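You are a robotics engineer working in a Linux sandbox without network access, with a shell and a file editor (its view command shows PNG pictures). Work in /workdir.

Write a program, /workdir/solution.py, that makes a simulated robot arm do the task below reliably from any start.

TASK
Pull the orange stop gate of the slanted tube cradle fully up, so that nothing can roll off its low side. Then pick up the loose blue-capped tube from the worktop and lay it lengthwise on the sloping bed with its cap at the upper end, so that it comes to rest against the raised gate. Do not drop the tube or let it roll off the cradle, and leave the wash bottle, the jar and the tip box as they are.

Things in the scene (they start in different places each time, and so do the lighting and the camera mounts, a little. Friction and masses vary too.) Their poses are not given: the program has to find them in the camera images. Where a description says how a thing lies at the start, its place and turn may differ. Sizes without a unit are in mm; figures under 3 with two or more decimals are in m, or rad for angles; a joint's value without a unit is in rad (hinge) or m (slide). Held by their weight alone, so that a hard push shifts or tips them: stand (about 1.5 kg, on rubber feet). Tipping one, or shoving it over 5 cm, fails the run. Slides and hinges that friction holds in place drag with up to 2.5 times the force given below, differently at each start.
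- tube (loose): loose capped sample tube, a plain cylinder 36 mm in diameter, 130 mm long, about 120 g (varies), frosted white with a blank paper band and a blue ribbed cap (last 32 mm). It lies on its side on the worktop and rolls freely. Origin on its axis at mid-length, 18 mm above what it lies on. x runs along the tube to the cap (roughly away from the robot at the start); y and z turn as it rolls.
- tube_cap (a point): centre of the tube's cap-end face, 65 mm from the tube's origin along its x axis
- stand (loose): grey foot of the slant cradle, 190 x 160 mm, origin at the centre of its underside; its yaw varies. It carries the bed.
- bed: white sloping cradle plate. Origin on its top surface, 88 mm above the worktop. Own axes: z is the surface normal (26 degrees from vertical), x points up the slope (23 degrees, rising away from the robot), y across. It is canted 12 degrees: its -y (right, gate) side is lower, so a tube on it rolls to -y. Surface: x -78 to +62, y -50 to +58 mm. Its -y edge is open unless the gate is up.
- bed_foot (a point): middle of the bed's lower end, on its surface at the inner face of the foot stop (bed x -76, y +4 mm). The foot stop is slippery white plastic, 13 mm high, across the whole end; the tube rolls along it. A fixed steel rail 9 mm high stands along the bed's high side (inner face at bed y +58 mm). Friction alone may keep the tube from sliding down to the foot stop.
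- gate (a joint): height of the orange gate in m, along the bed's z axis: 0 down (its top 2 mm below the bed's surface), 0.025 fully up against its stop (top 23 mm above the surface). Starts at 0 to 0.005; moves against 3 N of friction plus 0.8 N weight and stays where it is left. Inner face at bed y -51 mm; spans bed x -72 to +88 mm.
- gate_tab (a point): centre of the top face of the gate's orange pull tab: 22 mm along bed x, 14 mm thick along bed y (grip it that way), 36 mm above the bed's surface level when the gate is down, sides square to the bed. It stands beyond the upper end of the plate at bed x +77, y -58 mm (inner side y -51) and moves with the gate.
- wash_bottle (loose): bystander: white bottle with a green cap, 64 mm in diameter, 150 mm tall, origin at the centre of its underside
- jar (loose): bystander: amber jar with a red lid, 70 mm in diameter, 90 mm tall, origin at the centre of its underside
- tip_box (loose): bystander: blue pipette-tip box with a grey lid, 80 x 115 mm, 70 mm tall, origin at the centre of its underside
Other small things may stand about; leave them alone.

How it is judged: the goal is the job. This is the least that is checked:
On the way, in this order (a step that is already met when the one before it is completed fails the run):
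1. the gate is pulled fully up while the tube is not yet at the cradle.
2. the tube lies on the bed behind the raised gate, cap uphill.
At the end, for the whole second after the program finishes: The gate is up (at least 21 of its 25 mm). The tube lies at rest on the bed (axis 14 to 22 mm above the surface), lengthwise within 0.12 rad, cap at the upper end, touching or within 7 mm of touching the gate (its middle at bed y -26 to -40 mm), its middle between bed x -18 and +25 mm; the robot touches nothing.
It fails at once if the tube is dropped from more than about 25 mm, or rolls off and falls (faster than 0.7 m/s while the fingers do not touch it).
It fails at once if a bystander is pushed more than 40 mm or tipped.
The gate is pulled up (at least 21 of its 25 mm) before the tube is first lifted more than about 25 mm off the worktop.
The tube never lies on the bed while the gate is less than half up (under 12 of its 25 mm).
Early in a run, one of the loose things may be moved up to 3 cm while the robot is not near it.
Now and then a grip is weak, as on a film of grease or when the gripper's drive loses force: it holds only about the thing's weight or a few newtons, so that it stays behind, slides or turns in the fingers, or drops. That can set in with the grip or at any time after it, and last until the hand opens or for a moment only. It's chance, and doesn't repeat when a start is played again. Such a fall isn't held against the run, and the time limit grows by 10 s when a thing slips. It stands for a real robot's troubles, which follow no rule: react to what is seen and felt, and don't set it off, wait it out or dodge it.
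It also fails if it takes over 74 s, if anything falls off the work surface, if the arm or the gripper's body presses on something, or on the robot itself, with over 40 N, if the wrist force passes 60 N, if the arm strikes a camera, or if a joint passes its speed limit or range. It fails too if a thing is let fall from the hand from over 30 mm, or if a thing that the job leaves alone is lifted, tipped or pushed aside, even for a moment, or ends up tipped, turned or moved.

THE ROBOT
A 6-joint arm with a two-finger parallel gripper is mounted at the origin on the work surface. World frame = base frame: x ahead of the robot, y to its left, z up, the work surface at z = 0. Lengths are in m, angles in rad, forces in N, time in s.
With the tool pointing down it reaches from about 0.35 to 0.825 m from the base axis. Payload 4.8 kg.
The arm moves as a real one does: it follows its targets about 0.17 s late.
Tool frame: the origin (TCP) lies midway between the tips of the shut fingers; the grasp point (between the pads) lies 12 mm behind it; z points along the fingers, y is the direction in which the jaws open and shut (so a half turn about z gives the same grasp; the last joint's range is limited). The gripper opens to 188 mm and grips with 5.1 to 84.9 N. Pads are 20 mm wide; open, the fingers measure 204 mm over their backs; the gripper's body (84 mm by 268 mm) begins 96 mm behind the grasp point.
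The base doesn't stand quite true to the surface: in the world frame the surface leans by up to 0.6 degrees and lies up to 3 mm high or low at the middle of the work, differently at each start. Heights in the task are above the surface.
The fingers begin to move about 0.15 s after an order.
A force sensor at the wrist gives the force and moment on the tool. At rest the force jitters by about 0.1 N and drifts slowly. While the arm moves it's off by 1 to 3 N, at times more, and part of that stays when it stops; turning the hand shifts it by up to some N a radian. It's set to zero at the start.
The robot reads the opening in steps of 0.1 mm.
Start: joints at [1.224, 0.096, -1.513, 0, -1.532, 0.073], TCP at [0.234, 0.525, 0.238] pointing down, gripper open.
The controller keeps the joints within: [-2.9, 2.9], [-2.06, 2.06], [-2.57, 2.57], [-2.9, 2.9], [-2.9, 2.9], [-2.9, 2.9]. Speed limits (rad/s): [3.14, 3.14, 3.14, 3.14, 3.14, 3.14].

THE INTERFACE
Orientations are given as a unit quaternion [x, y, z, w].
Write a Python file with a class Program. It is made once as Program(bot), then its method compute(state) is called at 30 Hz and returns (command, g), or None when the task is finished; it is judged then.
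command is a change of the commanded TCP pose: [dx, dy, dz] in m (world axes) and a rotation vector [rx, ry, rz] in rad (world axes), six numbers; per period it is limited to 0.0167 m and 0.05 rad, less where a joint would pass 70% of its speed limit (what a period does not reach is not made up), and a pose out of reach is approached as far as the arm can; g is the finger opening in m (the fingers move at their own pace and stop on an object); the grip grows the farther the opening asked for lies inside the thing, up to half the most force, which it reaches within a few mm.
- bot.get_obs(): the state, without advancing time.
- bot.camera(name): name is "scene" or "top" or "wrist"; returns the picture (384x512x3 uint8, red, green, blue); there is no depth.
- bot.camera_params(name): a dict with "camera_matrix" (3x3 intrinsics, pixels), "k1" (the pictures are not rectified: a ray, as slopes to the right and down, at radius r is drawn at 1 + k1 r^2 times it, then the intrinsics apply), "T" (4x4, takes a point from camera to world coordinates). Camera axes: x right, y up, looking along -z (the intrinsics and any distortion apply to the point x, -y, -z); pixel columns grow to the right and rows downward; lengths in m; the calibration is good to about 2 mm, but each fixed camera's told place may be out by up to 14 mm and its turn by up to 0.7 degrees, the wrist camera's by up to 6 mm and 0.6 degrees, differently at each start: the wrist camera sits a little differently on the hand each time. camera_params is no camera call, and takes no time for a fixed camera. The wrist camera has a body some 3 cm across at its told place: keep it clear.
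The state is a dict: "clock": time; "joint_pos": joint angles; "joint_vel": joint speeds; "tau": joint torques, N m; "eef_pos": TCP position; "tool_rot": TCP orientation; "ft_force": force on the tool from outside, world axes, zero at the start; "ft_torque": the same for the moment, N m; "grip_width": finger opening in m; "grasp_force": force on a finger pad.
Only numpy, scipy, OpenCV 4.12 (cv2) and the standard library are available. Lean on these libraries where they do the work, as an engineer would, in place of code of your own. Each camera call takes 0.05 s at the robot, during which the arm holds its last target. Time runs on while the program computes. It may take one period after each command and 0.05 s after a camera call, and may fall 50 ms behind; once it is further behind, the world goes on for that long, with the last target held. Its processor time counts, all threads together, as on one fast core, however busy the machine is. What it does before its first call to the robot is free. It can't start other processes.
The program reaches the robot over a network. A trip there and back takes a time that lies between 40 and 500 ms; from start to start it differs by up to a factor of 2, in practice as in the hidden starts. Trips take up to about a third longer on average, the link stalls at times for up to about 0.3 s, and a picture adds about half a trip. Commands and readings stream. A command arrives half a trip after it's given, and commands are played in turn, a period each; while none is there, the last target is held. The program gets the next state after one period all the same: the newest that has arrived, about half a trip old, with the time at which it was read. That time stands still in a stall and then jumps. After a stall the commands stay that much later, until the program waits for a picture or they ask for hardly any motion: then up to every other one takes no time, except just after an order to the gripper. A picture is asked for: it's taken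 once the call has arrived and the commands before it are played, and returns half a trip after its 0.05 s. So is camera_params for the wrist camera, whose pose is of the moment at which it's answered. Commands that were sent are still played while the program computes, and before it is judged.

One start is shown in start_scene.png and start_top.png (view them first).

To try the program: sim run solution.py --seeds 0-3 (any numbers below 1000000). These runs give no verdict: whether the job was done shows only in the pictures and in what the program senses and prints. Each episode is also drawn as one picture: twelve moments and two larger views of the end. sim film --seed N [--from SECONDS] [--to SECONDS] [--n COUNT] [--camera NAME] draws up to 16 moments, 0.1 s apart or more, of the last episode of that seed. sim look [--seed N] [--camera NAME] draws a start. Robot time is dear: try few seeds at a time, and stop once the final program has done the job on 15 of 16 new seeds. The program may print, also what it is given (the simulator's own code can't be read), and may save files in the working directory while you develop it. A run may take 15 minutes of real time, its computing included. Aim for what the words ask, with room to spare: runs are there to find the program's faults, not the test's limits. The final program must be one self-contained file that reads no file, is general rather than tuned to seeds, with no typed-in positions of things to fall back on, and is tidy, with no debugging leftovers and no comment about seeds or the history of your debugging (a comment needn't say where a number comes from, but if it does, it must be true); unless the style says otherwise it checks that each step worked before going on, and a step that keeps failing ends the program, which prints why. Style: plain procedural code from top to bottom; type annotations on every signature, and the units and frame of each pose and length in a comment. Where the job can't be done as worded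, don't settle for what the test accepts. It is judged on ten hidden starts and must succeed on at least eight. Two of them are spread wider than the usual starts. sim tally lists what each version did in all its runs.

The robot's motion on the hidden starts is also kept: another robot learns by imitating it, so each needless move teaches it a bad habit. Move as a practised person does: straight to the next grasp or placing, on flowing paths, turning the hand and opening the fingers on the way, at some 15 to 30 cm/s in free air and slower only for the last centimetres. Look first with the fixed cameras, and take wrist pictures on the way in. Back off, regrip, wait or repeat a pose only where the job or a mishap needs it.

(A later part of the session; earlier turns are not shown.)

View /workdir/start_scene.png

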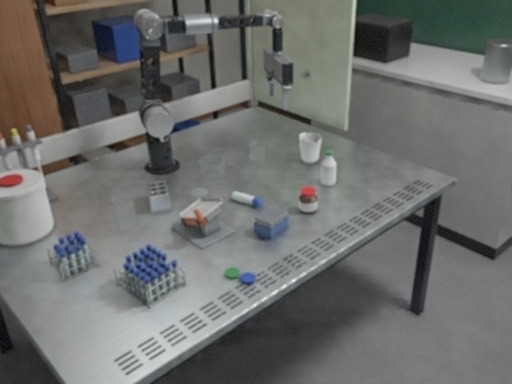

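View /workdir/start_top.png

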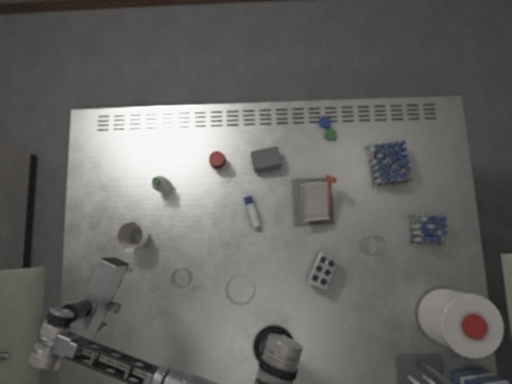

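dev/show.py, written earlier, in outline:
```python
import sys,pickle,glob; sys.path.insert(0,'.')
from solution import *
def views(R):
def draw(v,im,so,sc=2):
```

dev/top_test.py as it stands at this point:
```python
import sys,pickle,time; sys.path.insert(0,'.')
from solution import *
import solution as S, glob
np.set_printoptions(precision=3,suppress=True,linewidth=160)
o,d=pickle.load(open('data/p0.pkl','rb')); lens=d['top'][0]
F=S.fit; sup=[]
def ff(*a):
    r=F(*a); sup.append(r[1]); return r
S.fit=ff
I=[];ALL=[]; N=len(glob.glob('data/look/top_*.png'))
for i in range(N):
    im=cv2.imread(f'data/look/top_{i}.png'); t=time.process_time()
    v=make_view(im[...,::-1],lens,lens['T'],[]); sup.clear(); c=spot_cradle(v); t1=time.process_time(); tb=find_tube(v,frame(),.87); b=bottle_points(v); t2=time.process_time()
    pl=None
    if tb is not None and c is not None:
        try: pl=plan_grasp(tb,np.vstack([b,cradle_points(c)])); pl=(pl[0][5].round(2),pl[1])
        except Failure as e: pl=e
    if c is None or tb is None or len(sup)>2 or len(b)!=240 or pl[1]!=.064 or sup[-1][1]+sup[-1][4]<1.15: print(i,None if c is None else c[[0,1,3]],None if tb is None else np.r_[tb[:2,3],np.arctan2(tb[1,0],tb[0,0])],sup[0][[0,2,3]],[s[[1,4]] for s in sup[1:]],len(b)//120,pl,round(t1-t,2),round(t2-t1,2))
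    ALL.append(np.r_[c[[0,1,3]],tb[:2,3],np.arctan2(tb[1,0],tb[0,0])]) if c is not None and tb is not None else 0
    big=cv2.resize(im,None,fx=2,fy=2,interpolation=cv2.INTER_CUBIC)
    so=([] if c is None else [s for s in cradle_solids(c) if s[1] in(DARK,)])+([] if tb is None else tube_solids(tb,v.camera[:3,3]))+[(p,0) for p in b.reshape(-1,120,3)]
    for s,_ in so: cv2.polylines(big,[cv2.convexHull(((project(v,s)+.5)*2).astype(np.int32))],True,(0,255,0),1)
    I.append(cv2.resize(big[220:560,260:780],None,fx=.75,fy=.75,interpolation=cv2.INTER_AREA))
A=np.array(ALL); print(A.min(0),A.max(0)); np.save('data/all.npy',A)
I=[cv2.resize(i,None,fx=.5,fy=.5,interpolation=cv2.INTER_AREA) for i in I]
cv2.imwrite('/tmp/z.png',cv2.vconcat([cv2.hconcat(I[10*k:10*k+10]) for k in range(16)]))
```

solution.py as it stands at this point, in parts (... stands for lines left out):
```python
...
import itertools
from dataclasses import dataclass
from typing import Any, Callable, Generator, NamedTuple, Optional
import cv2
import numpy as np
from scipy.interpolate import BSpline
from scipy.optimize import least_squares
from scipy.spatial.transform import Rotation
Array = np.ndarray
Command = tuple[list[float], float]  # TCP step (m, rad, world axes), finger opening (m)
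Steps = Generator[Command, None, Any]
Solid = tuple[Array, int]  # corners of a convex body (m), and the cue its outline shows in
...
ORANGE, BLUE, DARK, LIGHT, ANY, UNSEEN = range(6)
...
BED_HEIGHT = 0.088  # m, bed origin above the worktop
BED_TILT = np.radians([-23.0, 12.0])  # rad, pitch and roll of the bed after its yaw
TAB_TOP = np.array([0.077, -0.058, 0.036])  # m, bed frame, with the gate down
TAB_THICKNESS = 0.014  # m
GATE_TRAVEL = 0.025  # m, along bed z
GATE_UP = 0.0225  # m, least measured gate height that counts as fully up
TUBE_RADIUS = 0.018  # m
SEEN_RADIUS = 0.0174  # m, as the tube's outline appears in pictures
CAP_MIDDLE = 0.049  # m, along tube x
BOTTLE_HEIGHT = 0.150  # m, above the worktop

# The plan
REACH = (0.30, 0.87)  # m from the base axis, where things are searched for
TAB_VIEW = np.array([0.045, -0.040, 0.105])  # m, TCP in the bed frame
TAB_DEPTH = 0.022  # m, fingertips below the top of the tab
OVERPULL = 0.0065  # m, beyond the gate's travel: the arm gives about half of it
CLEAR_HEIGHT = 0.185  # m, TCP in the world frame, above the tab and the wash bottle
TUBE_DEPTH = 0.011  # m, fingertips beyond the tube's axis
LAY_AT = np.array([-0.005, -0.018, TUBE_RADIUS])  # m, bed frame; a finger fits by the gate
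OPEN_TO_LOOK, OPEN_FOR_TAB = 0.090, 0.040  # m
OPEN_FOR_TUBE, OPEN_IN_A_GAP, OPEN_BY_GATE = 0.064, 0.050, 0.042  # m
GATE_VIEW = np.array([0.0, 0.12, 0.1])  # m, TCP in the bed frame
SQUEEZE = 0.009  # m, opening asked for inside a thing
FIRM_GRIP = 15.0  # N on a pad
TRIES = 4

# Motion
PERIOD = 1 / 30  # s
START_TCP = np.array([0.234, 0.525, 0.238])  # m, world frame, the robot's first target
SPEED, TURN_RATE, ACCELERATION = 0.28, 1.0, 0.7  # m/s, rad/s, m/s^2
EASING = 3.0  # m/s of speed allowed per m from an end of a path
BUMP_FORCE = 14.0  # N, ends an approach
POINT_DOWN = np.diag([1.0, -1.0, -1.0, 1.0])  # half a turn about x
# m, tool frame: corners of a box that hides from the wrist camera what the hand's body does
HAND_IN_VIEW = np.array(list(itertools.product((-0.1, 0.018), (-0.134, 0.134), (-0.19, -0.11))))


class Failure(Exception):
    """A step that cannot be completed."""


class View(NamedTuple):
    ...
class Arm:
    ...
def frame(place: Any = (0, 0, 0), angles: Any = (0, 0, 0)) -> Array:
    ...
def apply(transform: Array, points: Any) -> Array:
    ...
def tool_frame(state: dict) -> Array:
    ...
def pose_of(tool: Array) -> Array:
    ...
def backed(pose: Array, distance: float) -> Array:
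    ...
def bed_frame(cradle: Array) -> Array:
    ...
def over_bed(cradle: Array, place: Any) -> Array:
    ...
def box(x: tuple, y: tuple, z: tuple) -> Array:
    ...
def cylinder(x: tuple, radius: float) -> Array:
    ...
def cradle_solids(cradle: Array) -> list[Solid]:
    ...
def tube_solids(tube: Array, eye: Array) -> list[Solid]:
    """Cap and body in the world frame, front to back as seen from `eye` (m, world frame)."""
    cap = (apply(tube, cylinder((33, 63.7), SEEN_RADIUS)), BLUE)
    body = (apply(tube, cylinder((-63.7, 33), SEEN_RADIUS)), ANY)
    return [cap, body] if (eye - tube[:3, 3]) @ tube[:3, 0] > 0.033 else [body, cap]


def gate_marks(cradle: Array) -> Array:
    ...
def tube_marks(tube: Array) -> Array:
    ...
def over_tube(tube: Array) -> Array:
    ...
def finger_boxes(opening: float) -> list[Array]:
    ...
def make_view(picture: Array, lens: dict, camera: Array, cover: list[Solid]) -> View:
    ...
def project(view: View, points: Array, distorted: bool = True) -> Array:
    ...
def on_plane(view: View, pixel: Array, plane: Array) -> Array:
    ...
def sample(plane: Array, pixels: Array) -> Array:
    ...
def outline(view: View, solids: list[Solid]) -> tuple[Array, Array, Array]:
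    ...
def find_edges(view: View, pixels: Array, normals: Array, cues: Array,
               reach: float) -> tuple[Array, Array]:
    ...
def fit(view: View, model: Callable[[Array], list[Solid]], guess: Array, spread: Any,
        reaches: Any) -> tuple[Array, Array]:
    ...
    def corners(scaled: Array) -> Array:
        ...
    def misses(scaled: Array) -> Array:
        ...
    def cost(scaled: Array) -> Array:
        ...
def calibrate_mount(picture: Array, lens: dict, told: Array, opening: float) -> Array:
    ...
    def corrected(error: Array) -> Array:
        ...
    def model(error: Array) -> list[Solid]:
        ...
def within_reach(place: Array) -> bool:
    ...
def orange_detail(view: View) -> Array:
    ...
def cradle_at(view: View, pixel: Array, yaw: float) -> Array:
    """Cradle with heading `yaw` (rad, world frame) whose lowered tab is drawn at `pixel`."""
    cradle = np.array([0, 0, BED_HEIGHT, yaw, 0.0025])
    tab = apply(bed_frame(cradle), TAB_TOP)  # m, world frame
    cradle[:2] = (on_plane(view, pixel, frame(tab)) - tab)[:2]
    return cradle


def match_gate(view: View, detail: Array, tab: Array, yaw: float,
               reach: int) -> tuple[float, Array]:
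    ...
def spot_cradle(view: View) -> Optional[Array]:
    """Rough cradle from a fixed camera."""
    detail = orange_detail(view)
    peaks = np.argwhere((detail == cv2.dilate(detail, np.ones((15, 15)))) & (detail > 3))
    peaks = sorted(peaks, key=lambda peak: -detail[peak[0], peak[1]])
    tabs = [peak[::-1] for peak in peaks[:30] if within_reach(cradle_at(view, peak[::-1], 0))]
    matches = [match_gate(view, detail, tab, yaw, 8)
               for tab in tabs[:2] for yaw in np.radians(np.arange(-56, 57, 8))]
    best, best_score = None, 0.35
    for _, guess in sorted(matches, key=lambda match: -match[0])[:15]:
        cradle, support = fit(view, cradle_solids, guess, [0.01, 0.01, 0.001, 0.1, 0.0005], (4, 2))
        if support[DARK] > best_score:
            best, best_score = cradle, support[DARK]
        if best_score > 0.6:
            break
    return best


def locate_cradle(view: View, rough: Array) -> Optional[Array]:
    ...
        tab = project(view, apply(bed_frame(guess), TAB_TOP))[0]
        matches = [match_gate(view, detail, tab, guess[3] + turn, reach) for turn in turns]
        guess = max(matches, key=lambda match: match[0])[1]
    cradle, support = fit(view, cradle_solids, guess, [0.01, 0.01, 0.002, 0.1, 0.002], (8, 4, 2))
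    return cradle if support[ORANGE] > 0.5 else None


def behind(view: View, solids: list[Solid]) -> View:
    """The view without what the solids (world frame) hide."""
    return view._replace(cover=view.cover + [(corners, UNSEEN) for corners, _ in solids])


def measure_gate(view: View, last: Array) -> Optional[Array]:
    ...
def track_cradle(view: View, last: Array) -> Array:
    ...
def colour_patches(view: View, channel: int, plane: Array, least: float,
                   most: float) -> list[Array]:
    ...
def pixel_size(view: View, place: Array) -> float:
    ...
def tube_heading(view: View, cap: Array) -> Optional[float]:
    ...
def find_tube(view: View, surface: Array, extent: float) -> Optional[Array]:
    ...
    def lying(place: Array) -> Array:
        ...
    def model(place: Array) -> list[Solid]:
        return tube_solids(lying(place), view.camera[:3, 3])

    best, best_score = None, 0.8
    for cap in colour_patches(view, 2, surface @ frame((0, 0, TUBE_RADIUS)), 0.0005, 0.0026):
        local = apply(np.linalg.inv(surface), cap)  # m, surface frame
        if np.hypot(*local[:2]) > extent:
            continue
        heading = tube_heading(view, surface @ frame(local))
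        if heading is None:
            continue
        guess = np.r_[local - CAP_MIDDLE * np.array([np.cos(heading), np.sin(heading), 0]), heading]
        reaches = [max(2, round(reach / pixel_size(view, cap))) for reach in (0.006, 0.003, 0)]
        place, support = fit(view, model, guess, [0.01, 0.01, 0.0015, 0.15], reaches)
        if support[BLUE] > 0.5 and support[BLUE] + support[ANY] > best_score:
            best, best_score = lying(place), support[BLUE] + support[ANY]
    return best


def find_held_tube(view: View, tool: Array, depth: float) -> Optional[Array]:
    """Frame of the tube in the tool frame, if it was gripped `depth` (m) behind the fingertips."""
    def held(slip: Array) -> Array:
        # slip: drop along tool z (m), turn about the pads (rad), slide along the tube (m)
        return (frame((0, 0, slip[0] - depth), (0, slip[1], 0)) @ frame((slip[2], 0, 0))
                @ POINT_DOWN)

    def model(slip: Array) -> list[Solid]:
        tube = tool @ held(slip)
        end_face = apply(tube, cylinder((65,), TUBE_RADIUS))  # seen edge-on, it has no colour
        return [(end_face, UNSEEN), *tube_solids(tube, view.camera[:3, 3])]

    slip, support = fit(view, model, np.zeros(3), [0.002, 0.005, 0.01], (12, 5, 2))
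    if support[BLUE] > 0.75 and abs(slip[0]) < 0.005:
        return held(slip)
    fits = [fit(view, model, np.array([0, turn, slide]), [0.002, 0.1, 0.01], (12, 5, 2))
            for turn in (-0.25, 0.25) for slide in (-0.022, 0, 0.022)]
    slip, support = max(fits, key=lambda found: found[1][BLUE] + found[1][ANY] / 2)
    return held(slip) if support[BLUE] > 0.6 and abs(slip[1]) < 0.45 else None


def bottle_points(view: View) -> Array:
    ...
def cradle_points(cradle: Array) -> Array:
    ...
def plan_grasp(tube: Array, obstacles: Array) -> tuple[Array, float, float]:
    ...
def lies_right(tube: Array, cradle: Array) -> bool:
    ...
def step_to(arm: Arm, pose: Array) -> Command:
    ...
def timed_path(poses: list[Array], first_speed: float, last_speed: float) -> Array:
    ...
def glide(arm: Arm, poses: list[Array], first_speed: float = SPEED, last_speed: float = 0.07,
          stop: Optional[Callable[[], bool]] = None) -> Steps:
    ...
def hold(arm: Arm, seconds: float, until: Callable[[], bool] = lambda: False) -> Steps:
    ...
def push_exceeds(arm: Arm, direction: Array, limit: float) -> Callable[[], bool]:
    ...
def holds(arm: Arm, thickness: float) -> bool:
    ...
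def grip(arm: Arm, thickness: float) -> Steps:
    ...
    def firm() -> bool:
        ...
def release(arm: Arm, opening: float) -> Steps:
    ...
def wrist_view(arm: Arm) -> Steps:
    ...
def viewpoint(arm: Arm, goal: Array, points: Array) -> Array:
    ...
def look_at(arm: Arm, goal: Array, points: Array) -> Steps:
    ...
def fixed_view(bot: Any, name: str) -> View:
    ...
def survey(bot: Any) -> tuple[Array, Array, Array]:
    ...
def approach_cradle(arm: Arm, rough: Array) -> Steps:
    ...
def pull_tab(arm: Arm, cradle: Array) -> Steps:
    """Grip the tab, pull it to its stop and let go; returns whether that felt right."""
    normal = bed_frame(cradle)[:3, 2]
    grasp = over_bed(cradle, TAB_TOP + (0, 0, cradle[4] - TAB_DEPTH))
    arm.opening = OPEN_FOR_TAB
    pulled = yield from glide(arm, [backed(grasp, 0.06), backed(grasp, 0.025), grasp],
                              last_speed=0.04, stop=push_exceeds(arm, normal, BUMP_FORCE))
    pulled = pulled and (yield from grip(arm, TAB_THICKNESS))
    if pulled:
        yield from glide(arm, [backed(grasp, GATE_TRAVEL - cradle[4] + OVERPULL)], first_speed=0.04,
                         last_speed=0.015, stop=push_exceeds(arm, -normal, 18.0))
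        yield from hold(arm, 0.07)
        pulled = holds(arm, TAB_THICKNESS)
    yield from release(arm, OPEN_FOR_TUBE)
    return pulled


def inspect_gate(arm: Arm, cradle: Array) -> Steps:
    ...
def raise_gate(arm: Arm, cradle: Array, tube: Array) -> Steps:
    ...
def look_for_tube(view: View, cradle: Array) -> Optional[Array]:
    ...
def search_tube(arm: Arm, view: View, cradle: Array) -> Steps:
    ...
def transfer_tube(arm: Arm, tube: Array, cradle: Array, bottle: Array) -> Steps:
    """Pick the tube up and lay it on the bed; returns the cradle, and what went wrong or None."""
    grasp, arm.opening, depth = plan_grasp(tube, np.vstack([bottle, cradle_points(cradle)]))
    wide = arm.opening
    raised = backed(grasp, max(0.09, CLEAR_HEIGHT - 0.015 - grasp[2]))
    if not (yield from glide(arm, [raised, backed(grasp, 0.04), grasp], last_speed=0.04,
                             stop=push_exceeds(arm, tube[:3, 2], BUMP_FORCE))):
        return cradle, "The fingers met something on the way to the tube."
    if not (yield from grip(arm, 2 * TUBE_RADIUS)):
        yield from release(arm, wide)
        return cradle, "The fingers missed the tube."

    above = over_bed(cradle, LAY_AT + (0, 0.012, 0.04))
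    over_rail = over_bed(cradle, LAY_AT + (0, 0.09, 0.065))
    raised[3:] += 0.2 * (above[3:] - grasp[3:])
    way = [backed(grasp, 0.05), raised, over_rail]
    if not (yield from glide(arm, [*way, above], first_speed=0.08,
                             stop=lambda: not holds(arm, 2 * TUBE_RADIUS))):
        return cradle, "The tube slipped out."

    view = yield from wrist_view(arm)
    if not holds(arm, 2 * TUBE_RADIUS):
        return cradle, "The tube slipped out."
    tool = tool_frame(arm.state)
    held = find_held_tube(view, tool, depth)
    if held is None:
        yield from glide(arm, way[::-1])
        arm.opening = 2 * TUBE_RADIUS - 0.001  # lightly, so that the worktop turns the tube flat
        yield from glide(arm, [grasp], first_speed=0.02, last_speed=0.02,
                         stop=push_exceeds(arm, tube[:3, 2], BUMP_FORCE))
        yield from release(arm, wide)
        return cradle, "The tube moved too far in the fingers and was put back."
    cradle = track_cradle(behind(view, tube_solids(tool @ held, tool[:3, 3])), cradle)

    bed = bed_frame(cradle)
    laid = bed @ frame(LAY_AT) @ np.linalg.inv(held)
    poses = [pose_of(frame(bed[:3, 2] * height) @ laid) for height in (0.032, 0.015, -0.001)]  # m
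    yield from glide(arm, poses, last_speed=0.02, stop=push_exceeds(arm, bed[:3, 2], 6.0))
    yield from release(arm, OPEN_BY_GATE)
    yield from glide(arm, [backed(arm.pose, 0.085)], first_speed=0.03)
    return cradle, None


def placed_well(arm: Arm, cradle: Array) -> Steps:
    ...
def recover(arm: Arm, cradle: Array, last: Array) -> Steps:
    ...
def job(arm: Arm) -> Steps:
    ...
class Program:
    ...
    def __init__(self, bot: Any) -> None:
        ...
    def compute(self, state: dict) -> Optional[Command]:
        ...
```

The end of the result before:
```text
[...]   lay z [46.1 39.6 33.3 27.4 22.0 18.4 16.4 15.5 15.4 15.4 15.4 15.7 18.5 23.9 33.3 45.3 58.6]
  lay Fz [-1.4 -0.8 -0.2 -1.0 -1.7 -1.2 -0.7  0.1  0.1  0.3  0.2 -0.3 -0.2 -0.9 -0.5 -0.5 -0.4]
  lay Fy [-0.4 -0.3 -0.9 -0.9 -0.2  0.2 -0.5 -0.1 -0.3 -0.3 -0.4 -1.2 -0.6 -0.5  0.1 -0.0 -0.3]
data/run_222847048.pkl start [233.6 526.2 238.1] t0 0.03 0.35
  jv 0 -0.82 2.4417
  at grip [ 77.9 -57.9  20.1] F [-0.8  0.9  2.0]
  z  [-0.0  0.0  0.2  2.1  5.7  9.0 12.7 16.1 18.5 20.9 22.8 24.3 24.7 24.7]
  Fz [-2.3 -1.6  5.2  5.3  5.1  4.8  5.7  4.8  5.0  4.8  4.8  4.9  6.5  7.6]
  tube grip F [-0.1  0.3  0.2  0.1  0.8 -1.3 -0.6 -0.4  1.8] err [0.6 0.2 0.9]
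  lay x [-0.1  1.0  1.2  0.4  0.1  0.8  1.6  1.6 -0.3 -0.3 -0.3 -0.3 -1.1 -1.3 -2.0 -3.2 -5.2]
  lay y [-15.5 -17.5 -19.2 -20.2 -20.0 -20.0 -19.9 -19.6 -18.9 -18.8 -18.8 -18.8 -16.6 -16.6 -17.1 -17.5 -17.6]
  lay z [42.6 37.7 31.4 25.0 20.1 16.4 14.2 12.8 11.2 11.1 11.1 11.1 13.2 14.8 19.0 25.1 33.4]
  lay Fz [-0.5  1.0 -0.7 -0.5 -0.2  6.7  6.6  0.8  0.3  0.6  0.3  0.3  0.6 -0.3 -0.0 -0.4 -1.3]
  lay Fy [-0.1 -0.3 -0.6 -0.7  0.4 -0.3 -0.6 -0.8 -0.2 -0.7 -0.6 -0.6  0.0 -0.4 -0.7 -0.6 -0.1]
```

```bash
cd /workdir; cat > /tmp/a.py <<'E'
import sys,pickle,glob; sys.path.insert(0,'.'); sys.path.insert(0,'dev')
from show import *
import solution as S
np.set_printoptions(precision=4,suppress=True,linewidth=170)
I=[]
for f in sorted(glob.glob('data/run_*.pkl'))[2:]:
    R=pickle.load(open(f,'rb')); V=views(R)
    c=[e[3] for e in R['ev'] if e[0]=='track_cradle'][-1]; B=bed_frame(c)
    def model(p):
        T=B@frame((p[0],p[1],.018),(p[2],0,0))
        return [(apply(T,cylinder((33,p[5]*1000),p[3])),BLUE),(apply(T,cylinder((p[6]*1000,33),p[4])),ANY)]
    print(fit(V[5],model,np.array([-.011,-.033,0,.0175,.0175,.064,-.064]),[.003,.003,.05,.002,.002,.002,.002],(3,2,2)))
    v=V[0]; im=R['pics'][0][1]; c0=[e[3] for e in R['ev'] if e[0]=='spot_cradle'][0]; u=project(v,c0[:3])[0].astype(int)
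    a=draw(v,im,cradle_solids(c0),6)[(u[1]-35)*6:(u[1]+35)*6,(u[0]-35)*6:(u[0]+35)*6]
    im=R['pics'][1][1]; v=make_view(im,R['pics'][1][2],R['mount'],[]); b=draw(v,im,[(box((-8.8,8.8),(s*94,s*96.7),(-61.5,-1)),DARK) for s in(-1,1)],4)[205*4:310*4]
    I.append(cv2.hconcat([a,b[:,60:560],b[:,1360:1860]]))
cv2.imwrite('/tmp/z.png',cv2.vconcat(I))
E
python3 /tmp/a.py
```

View /tmp/z.png

```text
(array([-0.0108, -0.0325, -0.0093,  0.0175,  0.0172,  0.0632, -0.0634]), array([0.    , 0.9937, 0.    , 0.    , 0.8545]))
(array([-0.0105, -0.0322, -0.0154,  0.0177,  0.0168,  0.0615, -0.0634]), array([0.    , 1.    , 0.    , 0.    , 0.9444]))
(array([-0.0104, -0.0327, -0.002 ,  0.0176,  0.0174,  0.0612, -0.0628]), array([0.    , 1.    , 0.    , 0.    , 0.9818]))
(array([-0.0102, -0.0328, -0.0071,  0.0171,  0.017 ,  0.0621, -0.062 ]), array([0.    , 1.    , 0.    , 0.    , 0.8462]))
```

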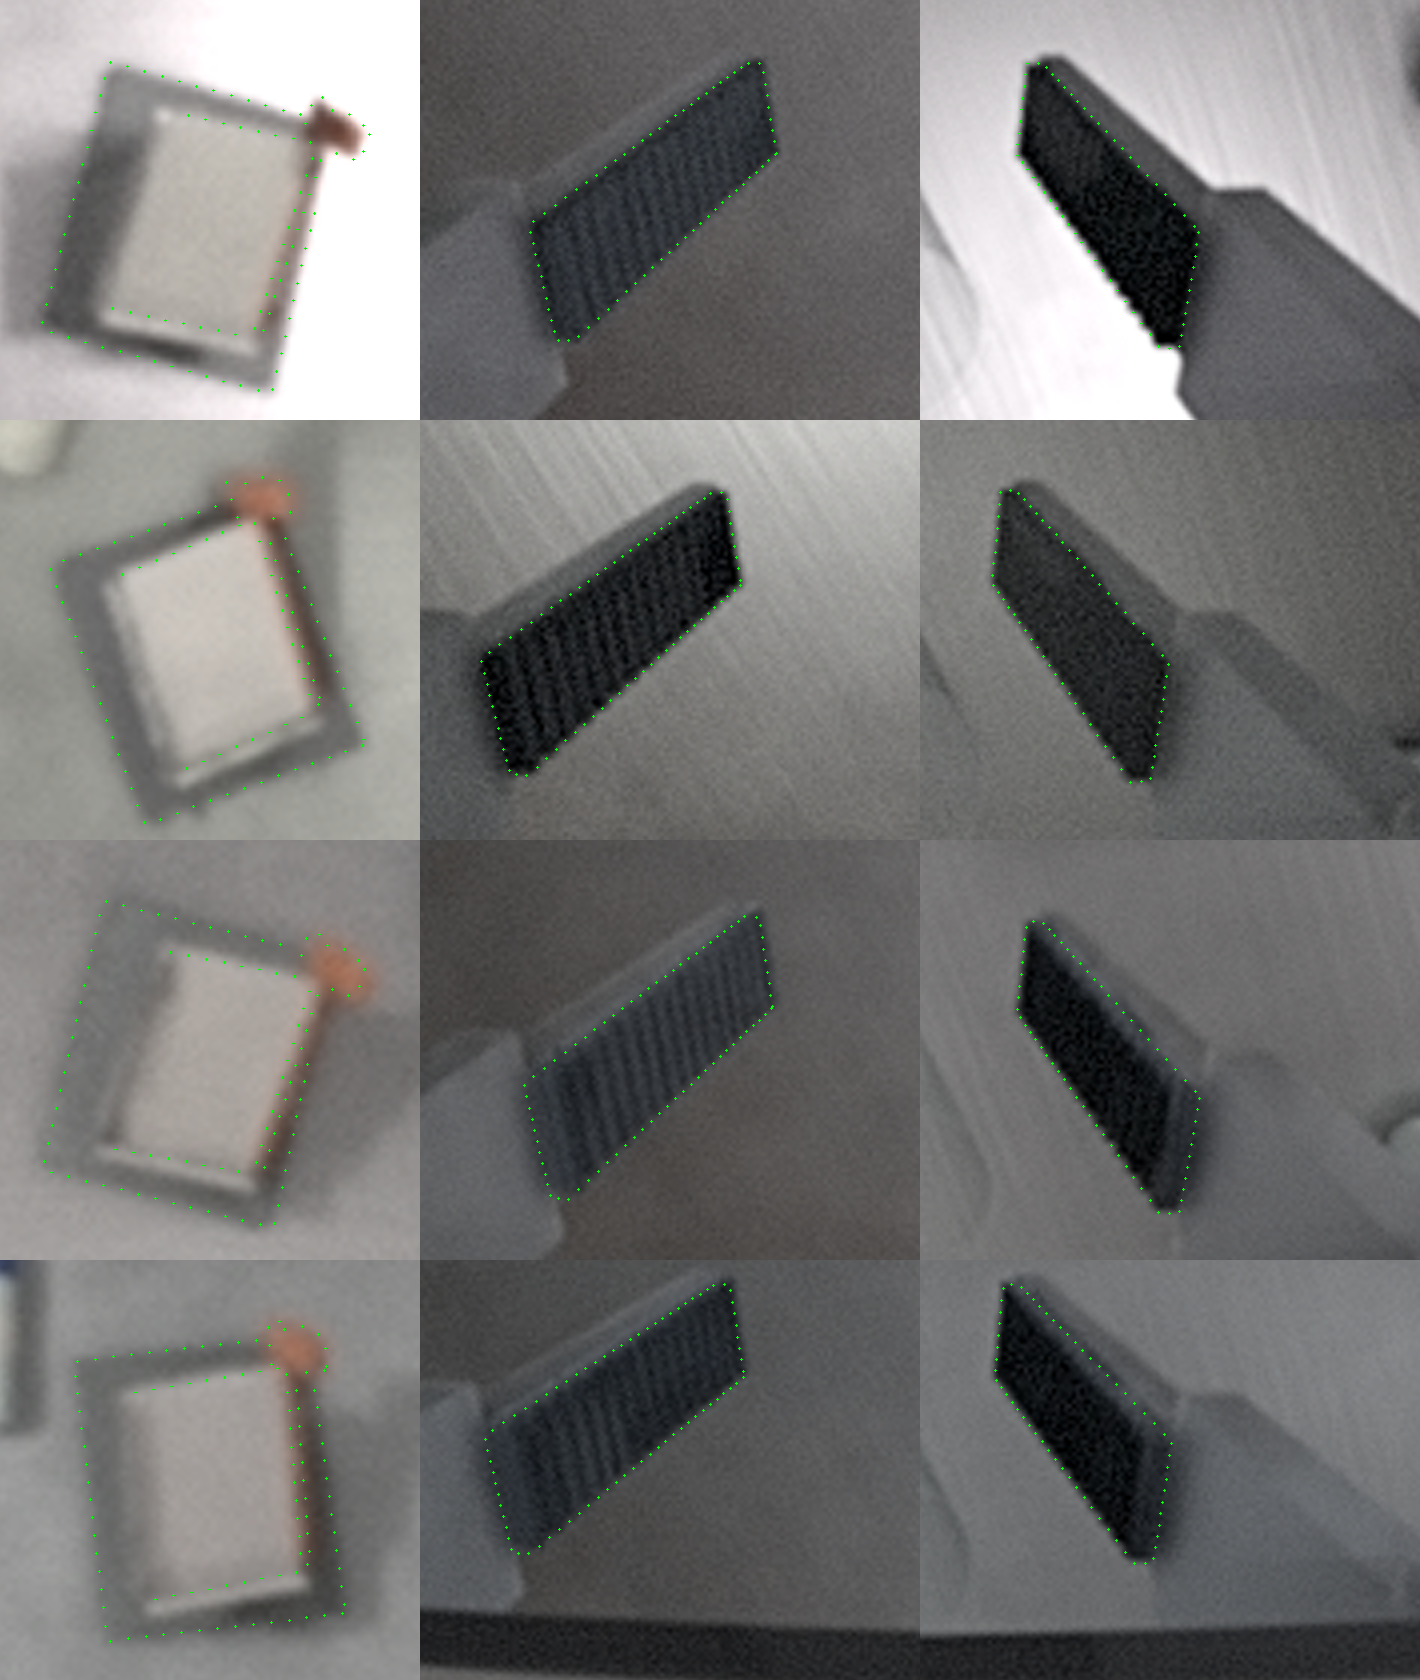

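```bash
cd /workdir; python3 - <<'E'
s=open('solution.py').read()
def rep(a,b):
    global s
    assert s.count(a)==1,a
    s=s.replace(a,b)
def between(a,b,new):
    global s
    s=s[:s.index(a)]+new+s[s.index(b):]
rep("cylinder((33, 63.7), SEEN","cylinder((33, 63), SEEN"); rep("cylinder((-63.7, 33)","cylinder((-63, 33)"); rep("SEEN_RADIUS = 0.0174","SEEN_RADIUS = 0.0173")
rep("0.28, 1.0, 0.7  #","0.28, 0.85, 0.7  #")
rep("OVERPULL = 0.0065  # m, beyond the gate's travel: the arm gives about half of it","OVERPULL = 0.0055  # m, asked for beyond the gate's stop; the arm gives under the load")
rep("GATE_UP =","GATE_AT_START = 0.0025  # m, middle of the range that it starts in\nGATE_UP =")
rep("yaw, 0.0025])","yaw, GATE_AT_START])")
between("    best, best_score = None, 0.35","def behind",'''    best, best_score = None, 0.4
    for _, guess in sorted(matches, key=lambda match: -match[0])[:10]:
        cradle, support = fit(view, cradle_solids, guess, [0.01, 0.01, 0.001, 0.1, 1e-4], (4, 2))
        score = support[DARK] + support[ORANGE] + support[LIGHT] / 4
        if score > best_score:
            best, best_score = cradle, score
        if best_score > 1:
            break
    return best


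def locate_cradle(view: View, rough: Array) -> Optional[Array]:
    """Cradle with the gate down from a wrist picture, given one that may be centimetres out."""
    detail, guess = orange_detail(view), rough
    for turns, reach in ((np.linspace(-0.28, 0.28, 5), 100), ((-0.05, 0, 0.05), 10)):  # rad, pixels
        tab = project(view, apply(bed_frame(guess), TAB_TOP))[0]
        matches = [match_gate(view, detail, tab, guess[3] + turn, reach) for turn in turns]
        guess = max(matches, key=lambda match: match[0])[1]
    cradle, support = fit(view, cradle_solids, guess, [0.01, 0.01, 0.0015, 0.1, 1e-4], (8, 4, 2))
    return cradle if support[ORANGE] > 0.5 else None


''')
between("        guess = np.r_[local - CAP_MIDDLE","def find_held_tube",'''        reaches = [max(2, round(reach / pixel_size(view, cap))) for reach in (0.006, 0.003, 0)]
        for yaw in heading + np.array([0, -0.1, 0.1]):  # rad; a shadow can pull the heading aside
            guess = np.r_[local - CAP_MIDDLE * np.array([np.cos(yaw), np.sin(yaw), 0]), yaw]
            place, support = fit(view, model, guess, [0.01, 0.01, 0.0008, 0.15], reaches)
            if support[BLUE] > 0.5 and support[BLUE] + support[ANY] > best_score:
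                best, best_score = lying(place), support[BLUE] + support[ANY]
            if support[ANY] > 0.8 or support[BLUE] < 0.3:
                break
    return best


''')
rep("[0.002, 0.005, 0.01], (12, 5, 2))\n    if support[BLUE] > 0.75 and abs(slip[0]) < 0.005:","[0.0006, 0.002, 0.01], (12, 5, 2))\n    if support[BLUE] > 0.7:")
rep("[0.002, 0.1, 0.01], (12, 5, 2))","[0.0006, 0.1, 0.01], (12, 5, 2))")
rep("(0.032, 0.015, -0.001)","(0.032, 0.015, -0.002)")
rep('''    pulled = pulled and (yield from grip(arm, TAB_THICKNESS))
''','''    at_stop = push_exceeds(arm, -normal, STOP_FORCE)
    pulled = pulled and (yield from grip(arm, TAB_THICKNESS))
''')
rep("stop=push_exceeds(arm, -normal, 18.0))","stop=at_stop)")
rep("BUMP_FORCE = 14.0  # N, ends an approach\n","BUMP_FORCE = 14.0  # N, ends an approach\nSTOP_FORCE = 12.0  # N, more than the gate's friction and weight\nTOUCH_FORCE = 6.0  # N, the tube is down on the bed\n")
rep("bed[:3, 2], 6.0)","bed[:3, 2], TOUCH_FORCE)")
rep("    raised[3:] += 0.2 * (above[3:] - grasp[3:])\n","    raised[3:] += 0.35 * (above[3:] - grasp[3:])\n    over_rail[3] += 0.1 * (grasp[3] - above[3])\n")
open('solution.py','w').write(s)
E
cat > dev/clear.py <<'E'
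# offline: play the plan on the surveyed layouts with ideal perception; report clearances and path stats
import sys,pickle,glob; sys.path.insert(0,'.')
from solution import *
import solution as S
np.set_printoptions(precision=3,suppress=True,linewidth=170)
o,d=pickle.load(open('data/p0.pkl','rb')); lens=d['top'][0]; R=pickle.load(open(sorted(glob.glob('data/run_*.pkl'))[1],'rb'))
def gap(T,parts,pts):
    if len(pts)==0: return 1
    l=apply(np.linalg.inv(T),pts)
    return min(np.linalg.norm(np.maximum(0,np.maximum(p.min(0)-l,l-p.max(0))),axis=1).min() for p in parts)
out=[]
for i in range(160):
    v=make_view(cv2.imread(f'data/look/top_{i}.png')[...,::-1],lens,lens['T'],[]); c=spot_cradle(v); t=find_tube(v,frame(),.87); b=bottle_points(v)
    b=b[np.hypot(b[:,0]-.86,b[:,1]+.29)>.08]
    arm=Arm(None,dict(o,grasp_force=40),np.r_[START_TCP,1.15,0,0],.188,d['wrist'][0],R['mount']); cu=np.r_[c[:4],.025]
    def wv(a):
        VP.append(a.pose.copy()); a.state['eef_pos']=a.pose[:3]; a.state['tool_rot']=Rotation.from_matrix((frame(a.pose[:3],a.pose[3:])@POINT_DOWN)[:3,:3]).as_quat(); return v; yield
    VP=[]; S.wrist_view=wv; S.locate_cradle=lambda *a:c; S.measure_gate=lambda *a:cu; S.track_cradle=lambda *a:cu; S.holds=lambda *a:True; S.print=lambda *a:0
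    S.find_held_tube=lambda v,T,dp:frame((0,0,-dp))@POINT_DOWN; S.release=lambda a,w:(setattr(a,'opening',w),iter([]))[1]
    def seq():
        yield from approach_cradle(arm,c); yield from raise_gate(arm,c,t); yield 'T'; yield from transfer_tube(arm,t,cu,b)
    P=[];ph=0
    for cmd in seq():
        if cmd=='T': ph=1; continue
        P.append((ph,arm.pose.copy(),arm.opening,np.array(cmd[0])))
    cp=cradle_points(cu); gb=gc=gt=gf=1; body=[box((-42,42),(-134,134),(-200,-108))]
    for ph,p,w,_ in P[::2]:
        T=frame(p[:3],p[3:])@POINT_DOWN; held=ph and w<.03; fb=finger_boxes(.036 if held else min(w,.09)); tb=[box((-65,65),(-18,18),(-29,7))] if held else []
        gb=min(gb,gap(T,body+fb+tb,b)); gc=min(gc,gap(T,body,cp))
        lb=apply(np.linalg.inv(bed_frame(cu)),p[:3])
        if ph and lb[1]>0: gt=min(gt,gap(T,fb+tb,cp))
    C=np.array([x[3] for x in P]); vp=VP[1]
    L=View(0,0,arm.lens['camera_matrix'],np.array([arm.lens['k1'],0,0,0]),frame(vp[:3],vp[3:])@POINT_DOWN@arm.mount@POINT_DOWN,[]); uv=project(L,np.vstack([gate_marks(cu),apply(t,box((-65,65),(0,),(0,)))]))
    out.append([i,gb,gc,gt,np.linalg.norm(C[:,:3],axis=1).max()*30,np.linalg.norm(C[:,3:],axis=1).max()*30,len(P)/30,min(np.hypot(*x[1][:2]) for x in P),vp[2],np.linalg.norm(vp[:2]-t[:2,3]),apply(np.linalg.inv(bed_frame(cu)),L.camera[:3,3])[1],*uv.min(0),*uv.max(0)])
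A=np.array(out); print('seed bottle body-cradle hand-cradle v w T rmin viewz viewdist camy umin vmin umax vmax'); print(A.min(0));print(np.median(A,0)); print(A.max(0))
for k in (1,2,3,10): print(A[np.argsort(A[:,k])[:4]][:,[0,k]].ravel())
E
OMP_NUM_THREADS=1 python3 dev/clear.py; OMP_NUM_THREADS=1 python3 dev/top_test.py | cut -c1-110 | grep -v "float64" | tail -40
```

```text
seed bottle body-cradle hand-cradle v w T rmin viewz viewdist camy umin vmin umax vmax
[  0.      0.014   0.021   0.029   0.28    0.381  12.9     0.393   0.185   0.025   0.058  25.865 -52.876 355.558 184.819]
[ 79.5     0.096   0.06    0.037   0.28    0.595  14.367   0.439   0.26    0.201   0.183  86.764  42.2   484.945 218.081]
[159.      0.202   0.064   0.04    0.28    0.899  16.267   0.497   0.31    0.379   0.311 233.868 168.943 530.708 322.656]
[156.      0.014 146.      0.014 125.      0.025  19.      0.027]
[68.     0.021 63.     0.021 48.     0.022 74.     0.024]
[44.     0.029 48.     0.03  68.     0.032  1.     0.034]
[107.      0.058 121.      0.075  69.      0.076 134.      0.078]
85 [ 0.523 -0.079 -0.014] [0.43  0.202 0.06 ] [0.316 0.855 0.375] [array([0.763, 0.636]), array([0.749, 0.623]
86 [ 0.54  -0.25  -0.089] [ 0.491  0.154 -0.067] [0.395 0.879 1.   ] [array([0.868, 0.682]), array([0.857, 0.5
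87 [ 0.66  -0.103 -0.024] [ 0.467  0.087 -0.212] [0.29  0.918 1.   ] [array([0.875, 0.773]), array([0.875, 0.6
89 [ 0.512 -0.228 -0.361] [ 0.441  0.187 -0.531] [0.55  0.823 1.   ] [array([0.983, 0.667]), array([0.983, 0.5
92 [ 0.471 -0.287 -0.096] [ 0.574  0.163 -0.205] [0.313 0.872 0.375] [array([0.872, 0.606]), array([0.868, 0.7
93 [ 0.58  -0.08  -0.069] [0.398 0.226 0.201] [0.313 0.869 1.   ] [array([0.788, 0.593]), array([0.791, 0.582]
96 [ 0.567 -0.157 -0.02 ] [0.43  0.039 0.444] [0.434 0.855 1.   ] [array([0.829, 0.669]), array([0.82 , 0.727]
98 [ 0.629 -0.11  -0.186] [ 0.603  0.1   -0.065] [0.39  0.867 1.   ] [array([0.851, 0.636]), array([0.862, 0.5
104 [ 0.619 -0.052 -0.29 ] [0.545 0.268 0.509] [0.48  0.867 1.   ] [array([0.875, 0.727]), array([0.875, 0.715
105 [ 0.559 -0.088 -0.015] [0.467 0.194 0.154] [0.463 0.86  0.25 ] [array([0.25 , 0.752]), array([0.75 , 0.921
106 [ 0.612 -0.182 -0.001] [ 0.53   0.124 -0.058] [0.343 0.813 1.   ] [array([0.875, 0.79 ]), array([0.875, 0.
107 [ 0.61  -0.21   0.162] [ 0.584  0.08  -0.89 ] [0.34 0.85 1.  ] [array([0.875, 0.662]), array([0.875, 0.667
110 [ 0.609 -0.074 -0.011] [ 0.548  0.164 -0.452] [0.339 0.867 1.   ] [array([0.875, 0.682]), array([0.875, 0.
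115 [ 0.561 -0.157  0.24 ] [ 0.527  0.078 -0.357] [0.351 0.833 0.125] [array([0.875, 0.794]), array([0.75 , 0.
118 [ 0.606 -0.065 -0.168] [ 0.497  0.214 -0.326] [0.473 0.484 1.   ] [array([0.875, 0.625]), array([0.875, 0.
120 [ 0.581 -0.262  0.1  ] [0.504 0.244 0.772] [0.33  0.946 1.   ] [array([0.875, 0.585]), array([0.875, 0.591
121 [ 0.528 -0.148  0.07 ] [ 0.575  0.209 -0.762] [0.326 0.869 0.125] [array([0.556, 0.622]), array([0.665, 0.
122 [ 0.588 -0.238 -0.192] [0.48  0.279 0.326] [0.303 0.864 1.   ] [array([0.625, 0.764]), array([0.856, 0.83 
123 [ 0.627 -0.104 -0.231] [0.556 0.282 0.948] [0.309 0.867 1.   ] [array([0.875, 0.776]), array([0.875, 0.759
124 [ 0.651 -0.079  0.166] [0.633 0.091 0.21 ] [0.321 0.869 1.   ] [array([0.875, 0.591]), array([0.875, 0.591
127 [ 0.493 -0.269  0.271] [ 0.457  0.252 -0.148] [0.353 0.75  1.   ] [array([0.875, 0.66 ]), array([0.868, 0.
128 [ 0.66  -0.104 -0.076] [ 0.57   0.168 -0.114] [0.253 0.85  1.   ] [array([0.875, 0.665]), array([0.875, 0.
130 [ 0.504 -0.199 -0.063] [0.43  0.224 0.216] [0.404 0.834 0.875] [array([0.84 , 0.532]), array([0.864, 0.632
133 [ 0.49  -0.123  0.087] [0.393 0.294 0.604] [0.424 0.564 0.889] [array([0.875, 0.364]), array([0.874, 0.915
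135 [ 0.603 -0.104  0.347] [0.44  0.207 0.886] [0.32  0.869 0.875] [array([0.805, 0.631]), array([0.793, 0.576
136 [ 0.6   -0.23  -0.107] [ 0.491  0.243 -0.305] [0.351 0.864 1.   ] [array([0.853, 0.696]), array([0.842, 0.
137 [ 0.636 -0.133  0.091] [ 0.596  0.258 -0.638] [0.325 0.871 1.   ] [array([0.843, 0.692]), array([0.843, 0.
138 [ 0.564 -0.033  0.329] [ 0.461  0.174 -0.495] [0.365 0.851 0.625] [array([0.791, 0.682]), array([0.786, 0.
139 [ 0.617 -0.196 -0.337] [0.378 0.328 0.348] [0.427 0.869 1.   ] [array([0.875, 0.56 ]), array([0.875, 0.694
144 [ 0.587 -0.208 -0.288] [ 0.526  0.326 -0.196] [0.477 0.869 1.   ] [array([0.875, 0.591]), array([0.875, 0.
145 [ 0.603 -0.13  -0.197] [ 0.41   0.157 -0.401] [0.355 0.869 1.   ] [array([0.987, 0.737]), array([0.99, 0.7
146 [ 0.625 -0.12  -0.121] [ 0.606  0.111 -1.184] [0.29  0.869 0.75 ] [array([0.807, 0.68 ]), array([0.791, 0.
147 [ 0.588 -0.226  0.026] [ 0.556  0.176 -0.52 ] [0.442 0.845 0.875] [array([0.134, 0.824]), array([0.037, 0.
150 [ 0.592 -0.191 -0.159] [ 0.466  0.163 -0.189] [0.543 0.918 1.   ] [array([0.866, 0.724]), array([0.865, 0.
152 [ 0.49  -0.219  0.046] [ 0.469  0.215 -0.317] [0.363 0.869 0.625] [array([0.75 , 0.754]), array([0.835, 0.
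153 [ 0.514 -0.076  0.215] [0.59  0.194 0.772] [0.375 0.967 1.   ] [array([0.875, 0.682]), array([0.875, 0.591
154 [ 0.575 -0.099 -0.238] [0.368 0.228 0.586] [0.554 0.855 1.   ] [array([0.875, 0.887]), array([0.032, 0.596
156 [ 0.487 -0.249 -0.286] [ 0.569  0.248 -0.081] [0.359 0.864 1.   ] [array([0.875, 0.682]), array([0.875, 0.
159 [ 0.614 -0.2   -0.145] [ 0.577  0.114 -0.549] [0.385 0.869 1.   ] [array([0.875, 0.636]), array([0.875, 0.
[ 0.471 -0.306 -0.377  0.368 -0.006 -1.184] [0.677 0.007 0.36  0.669 0.33  1.067]
```

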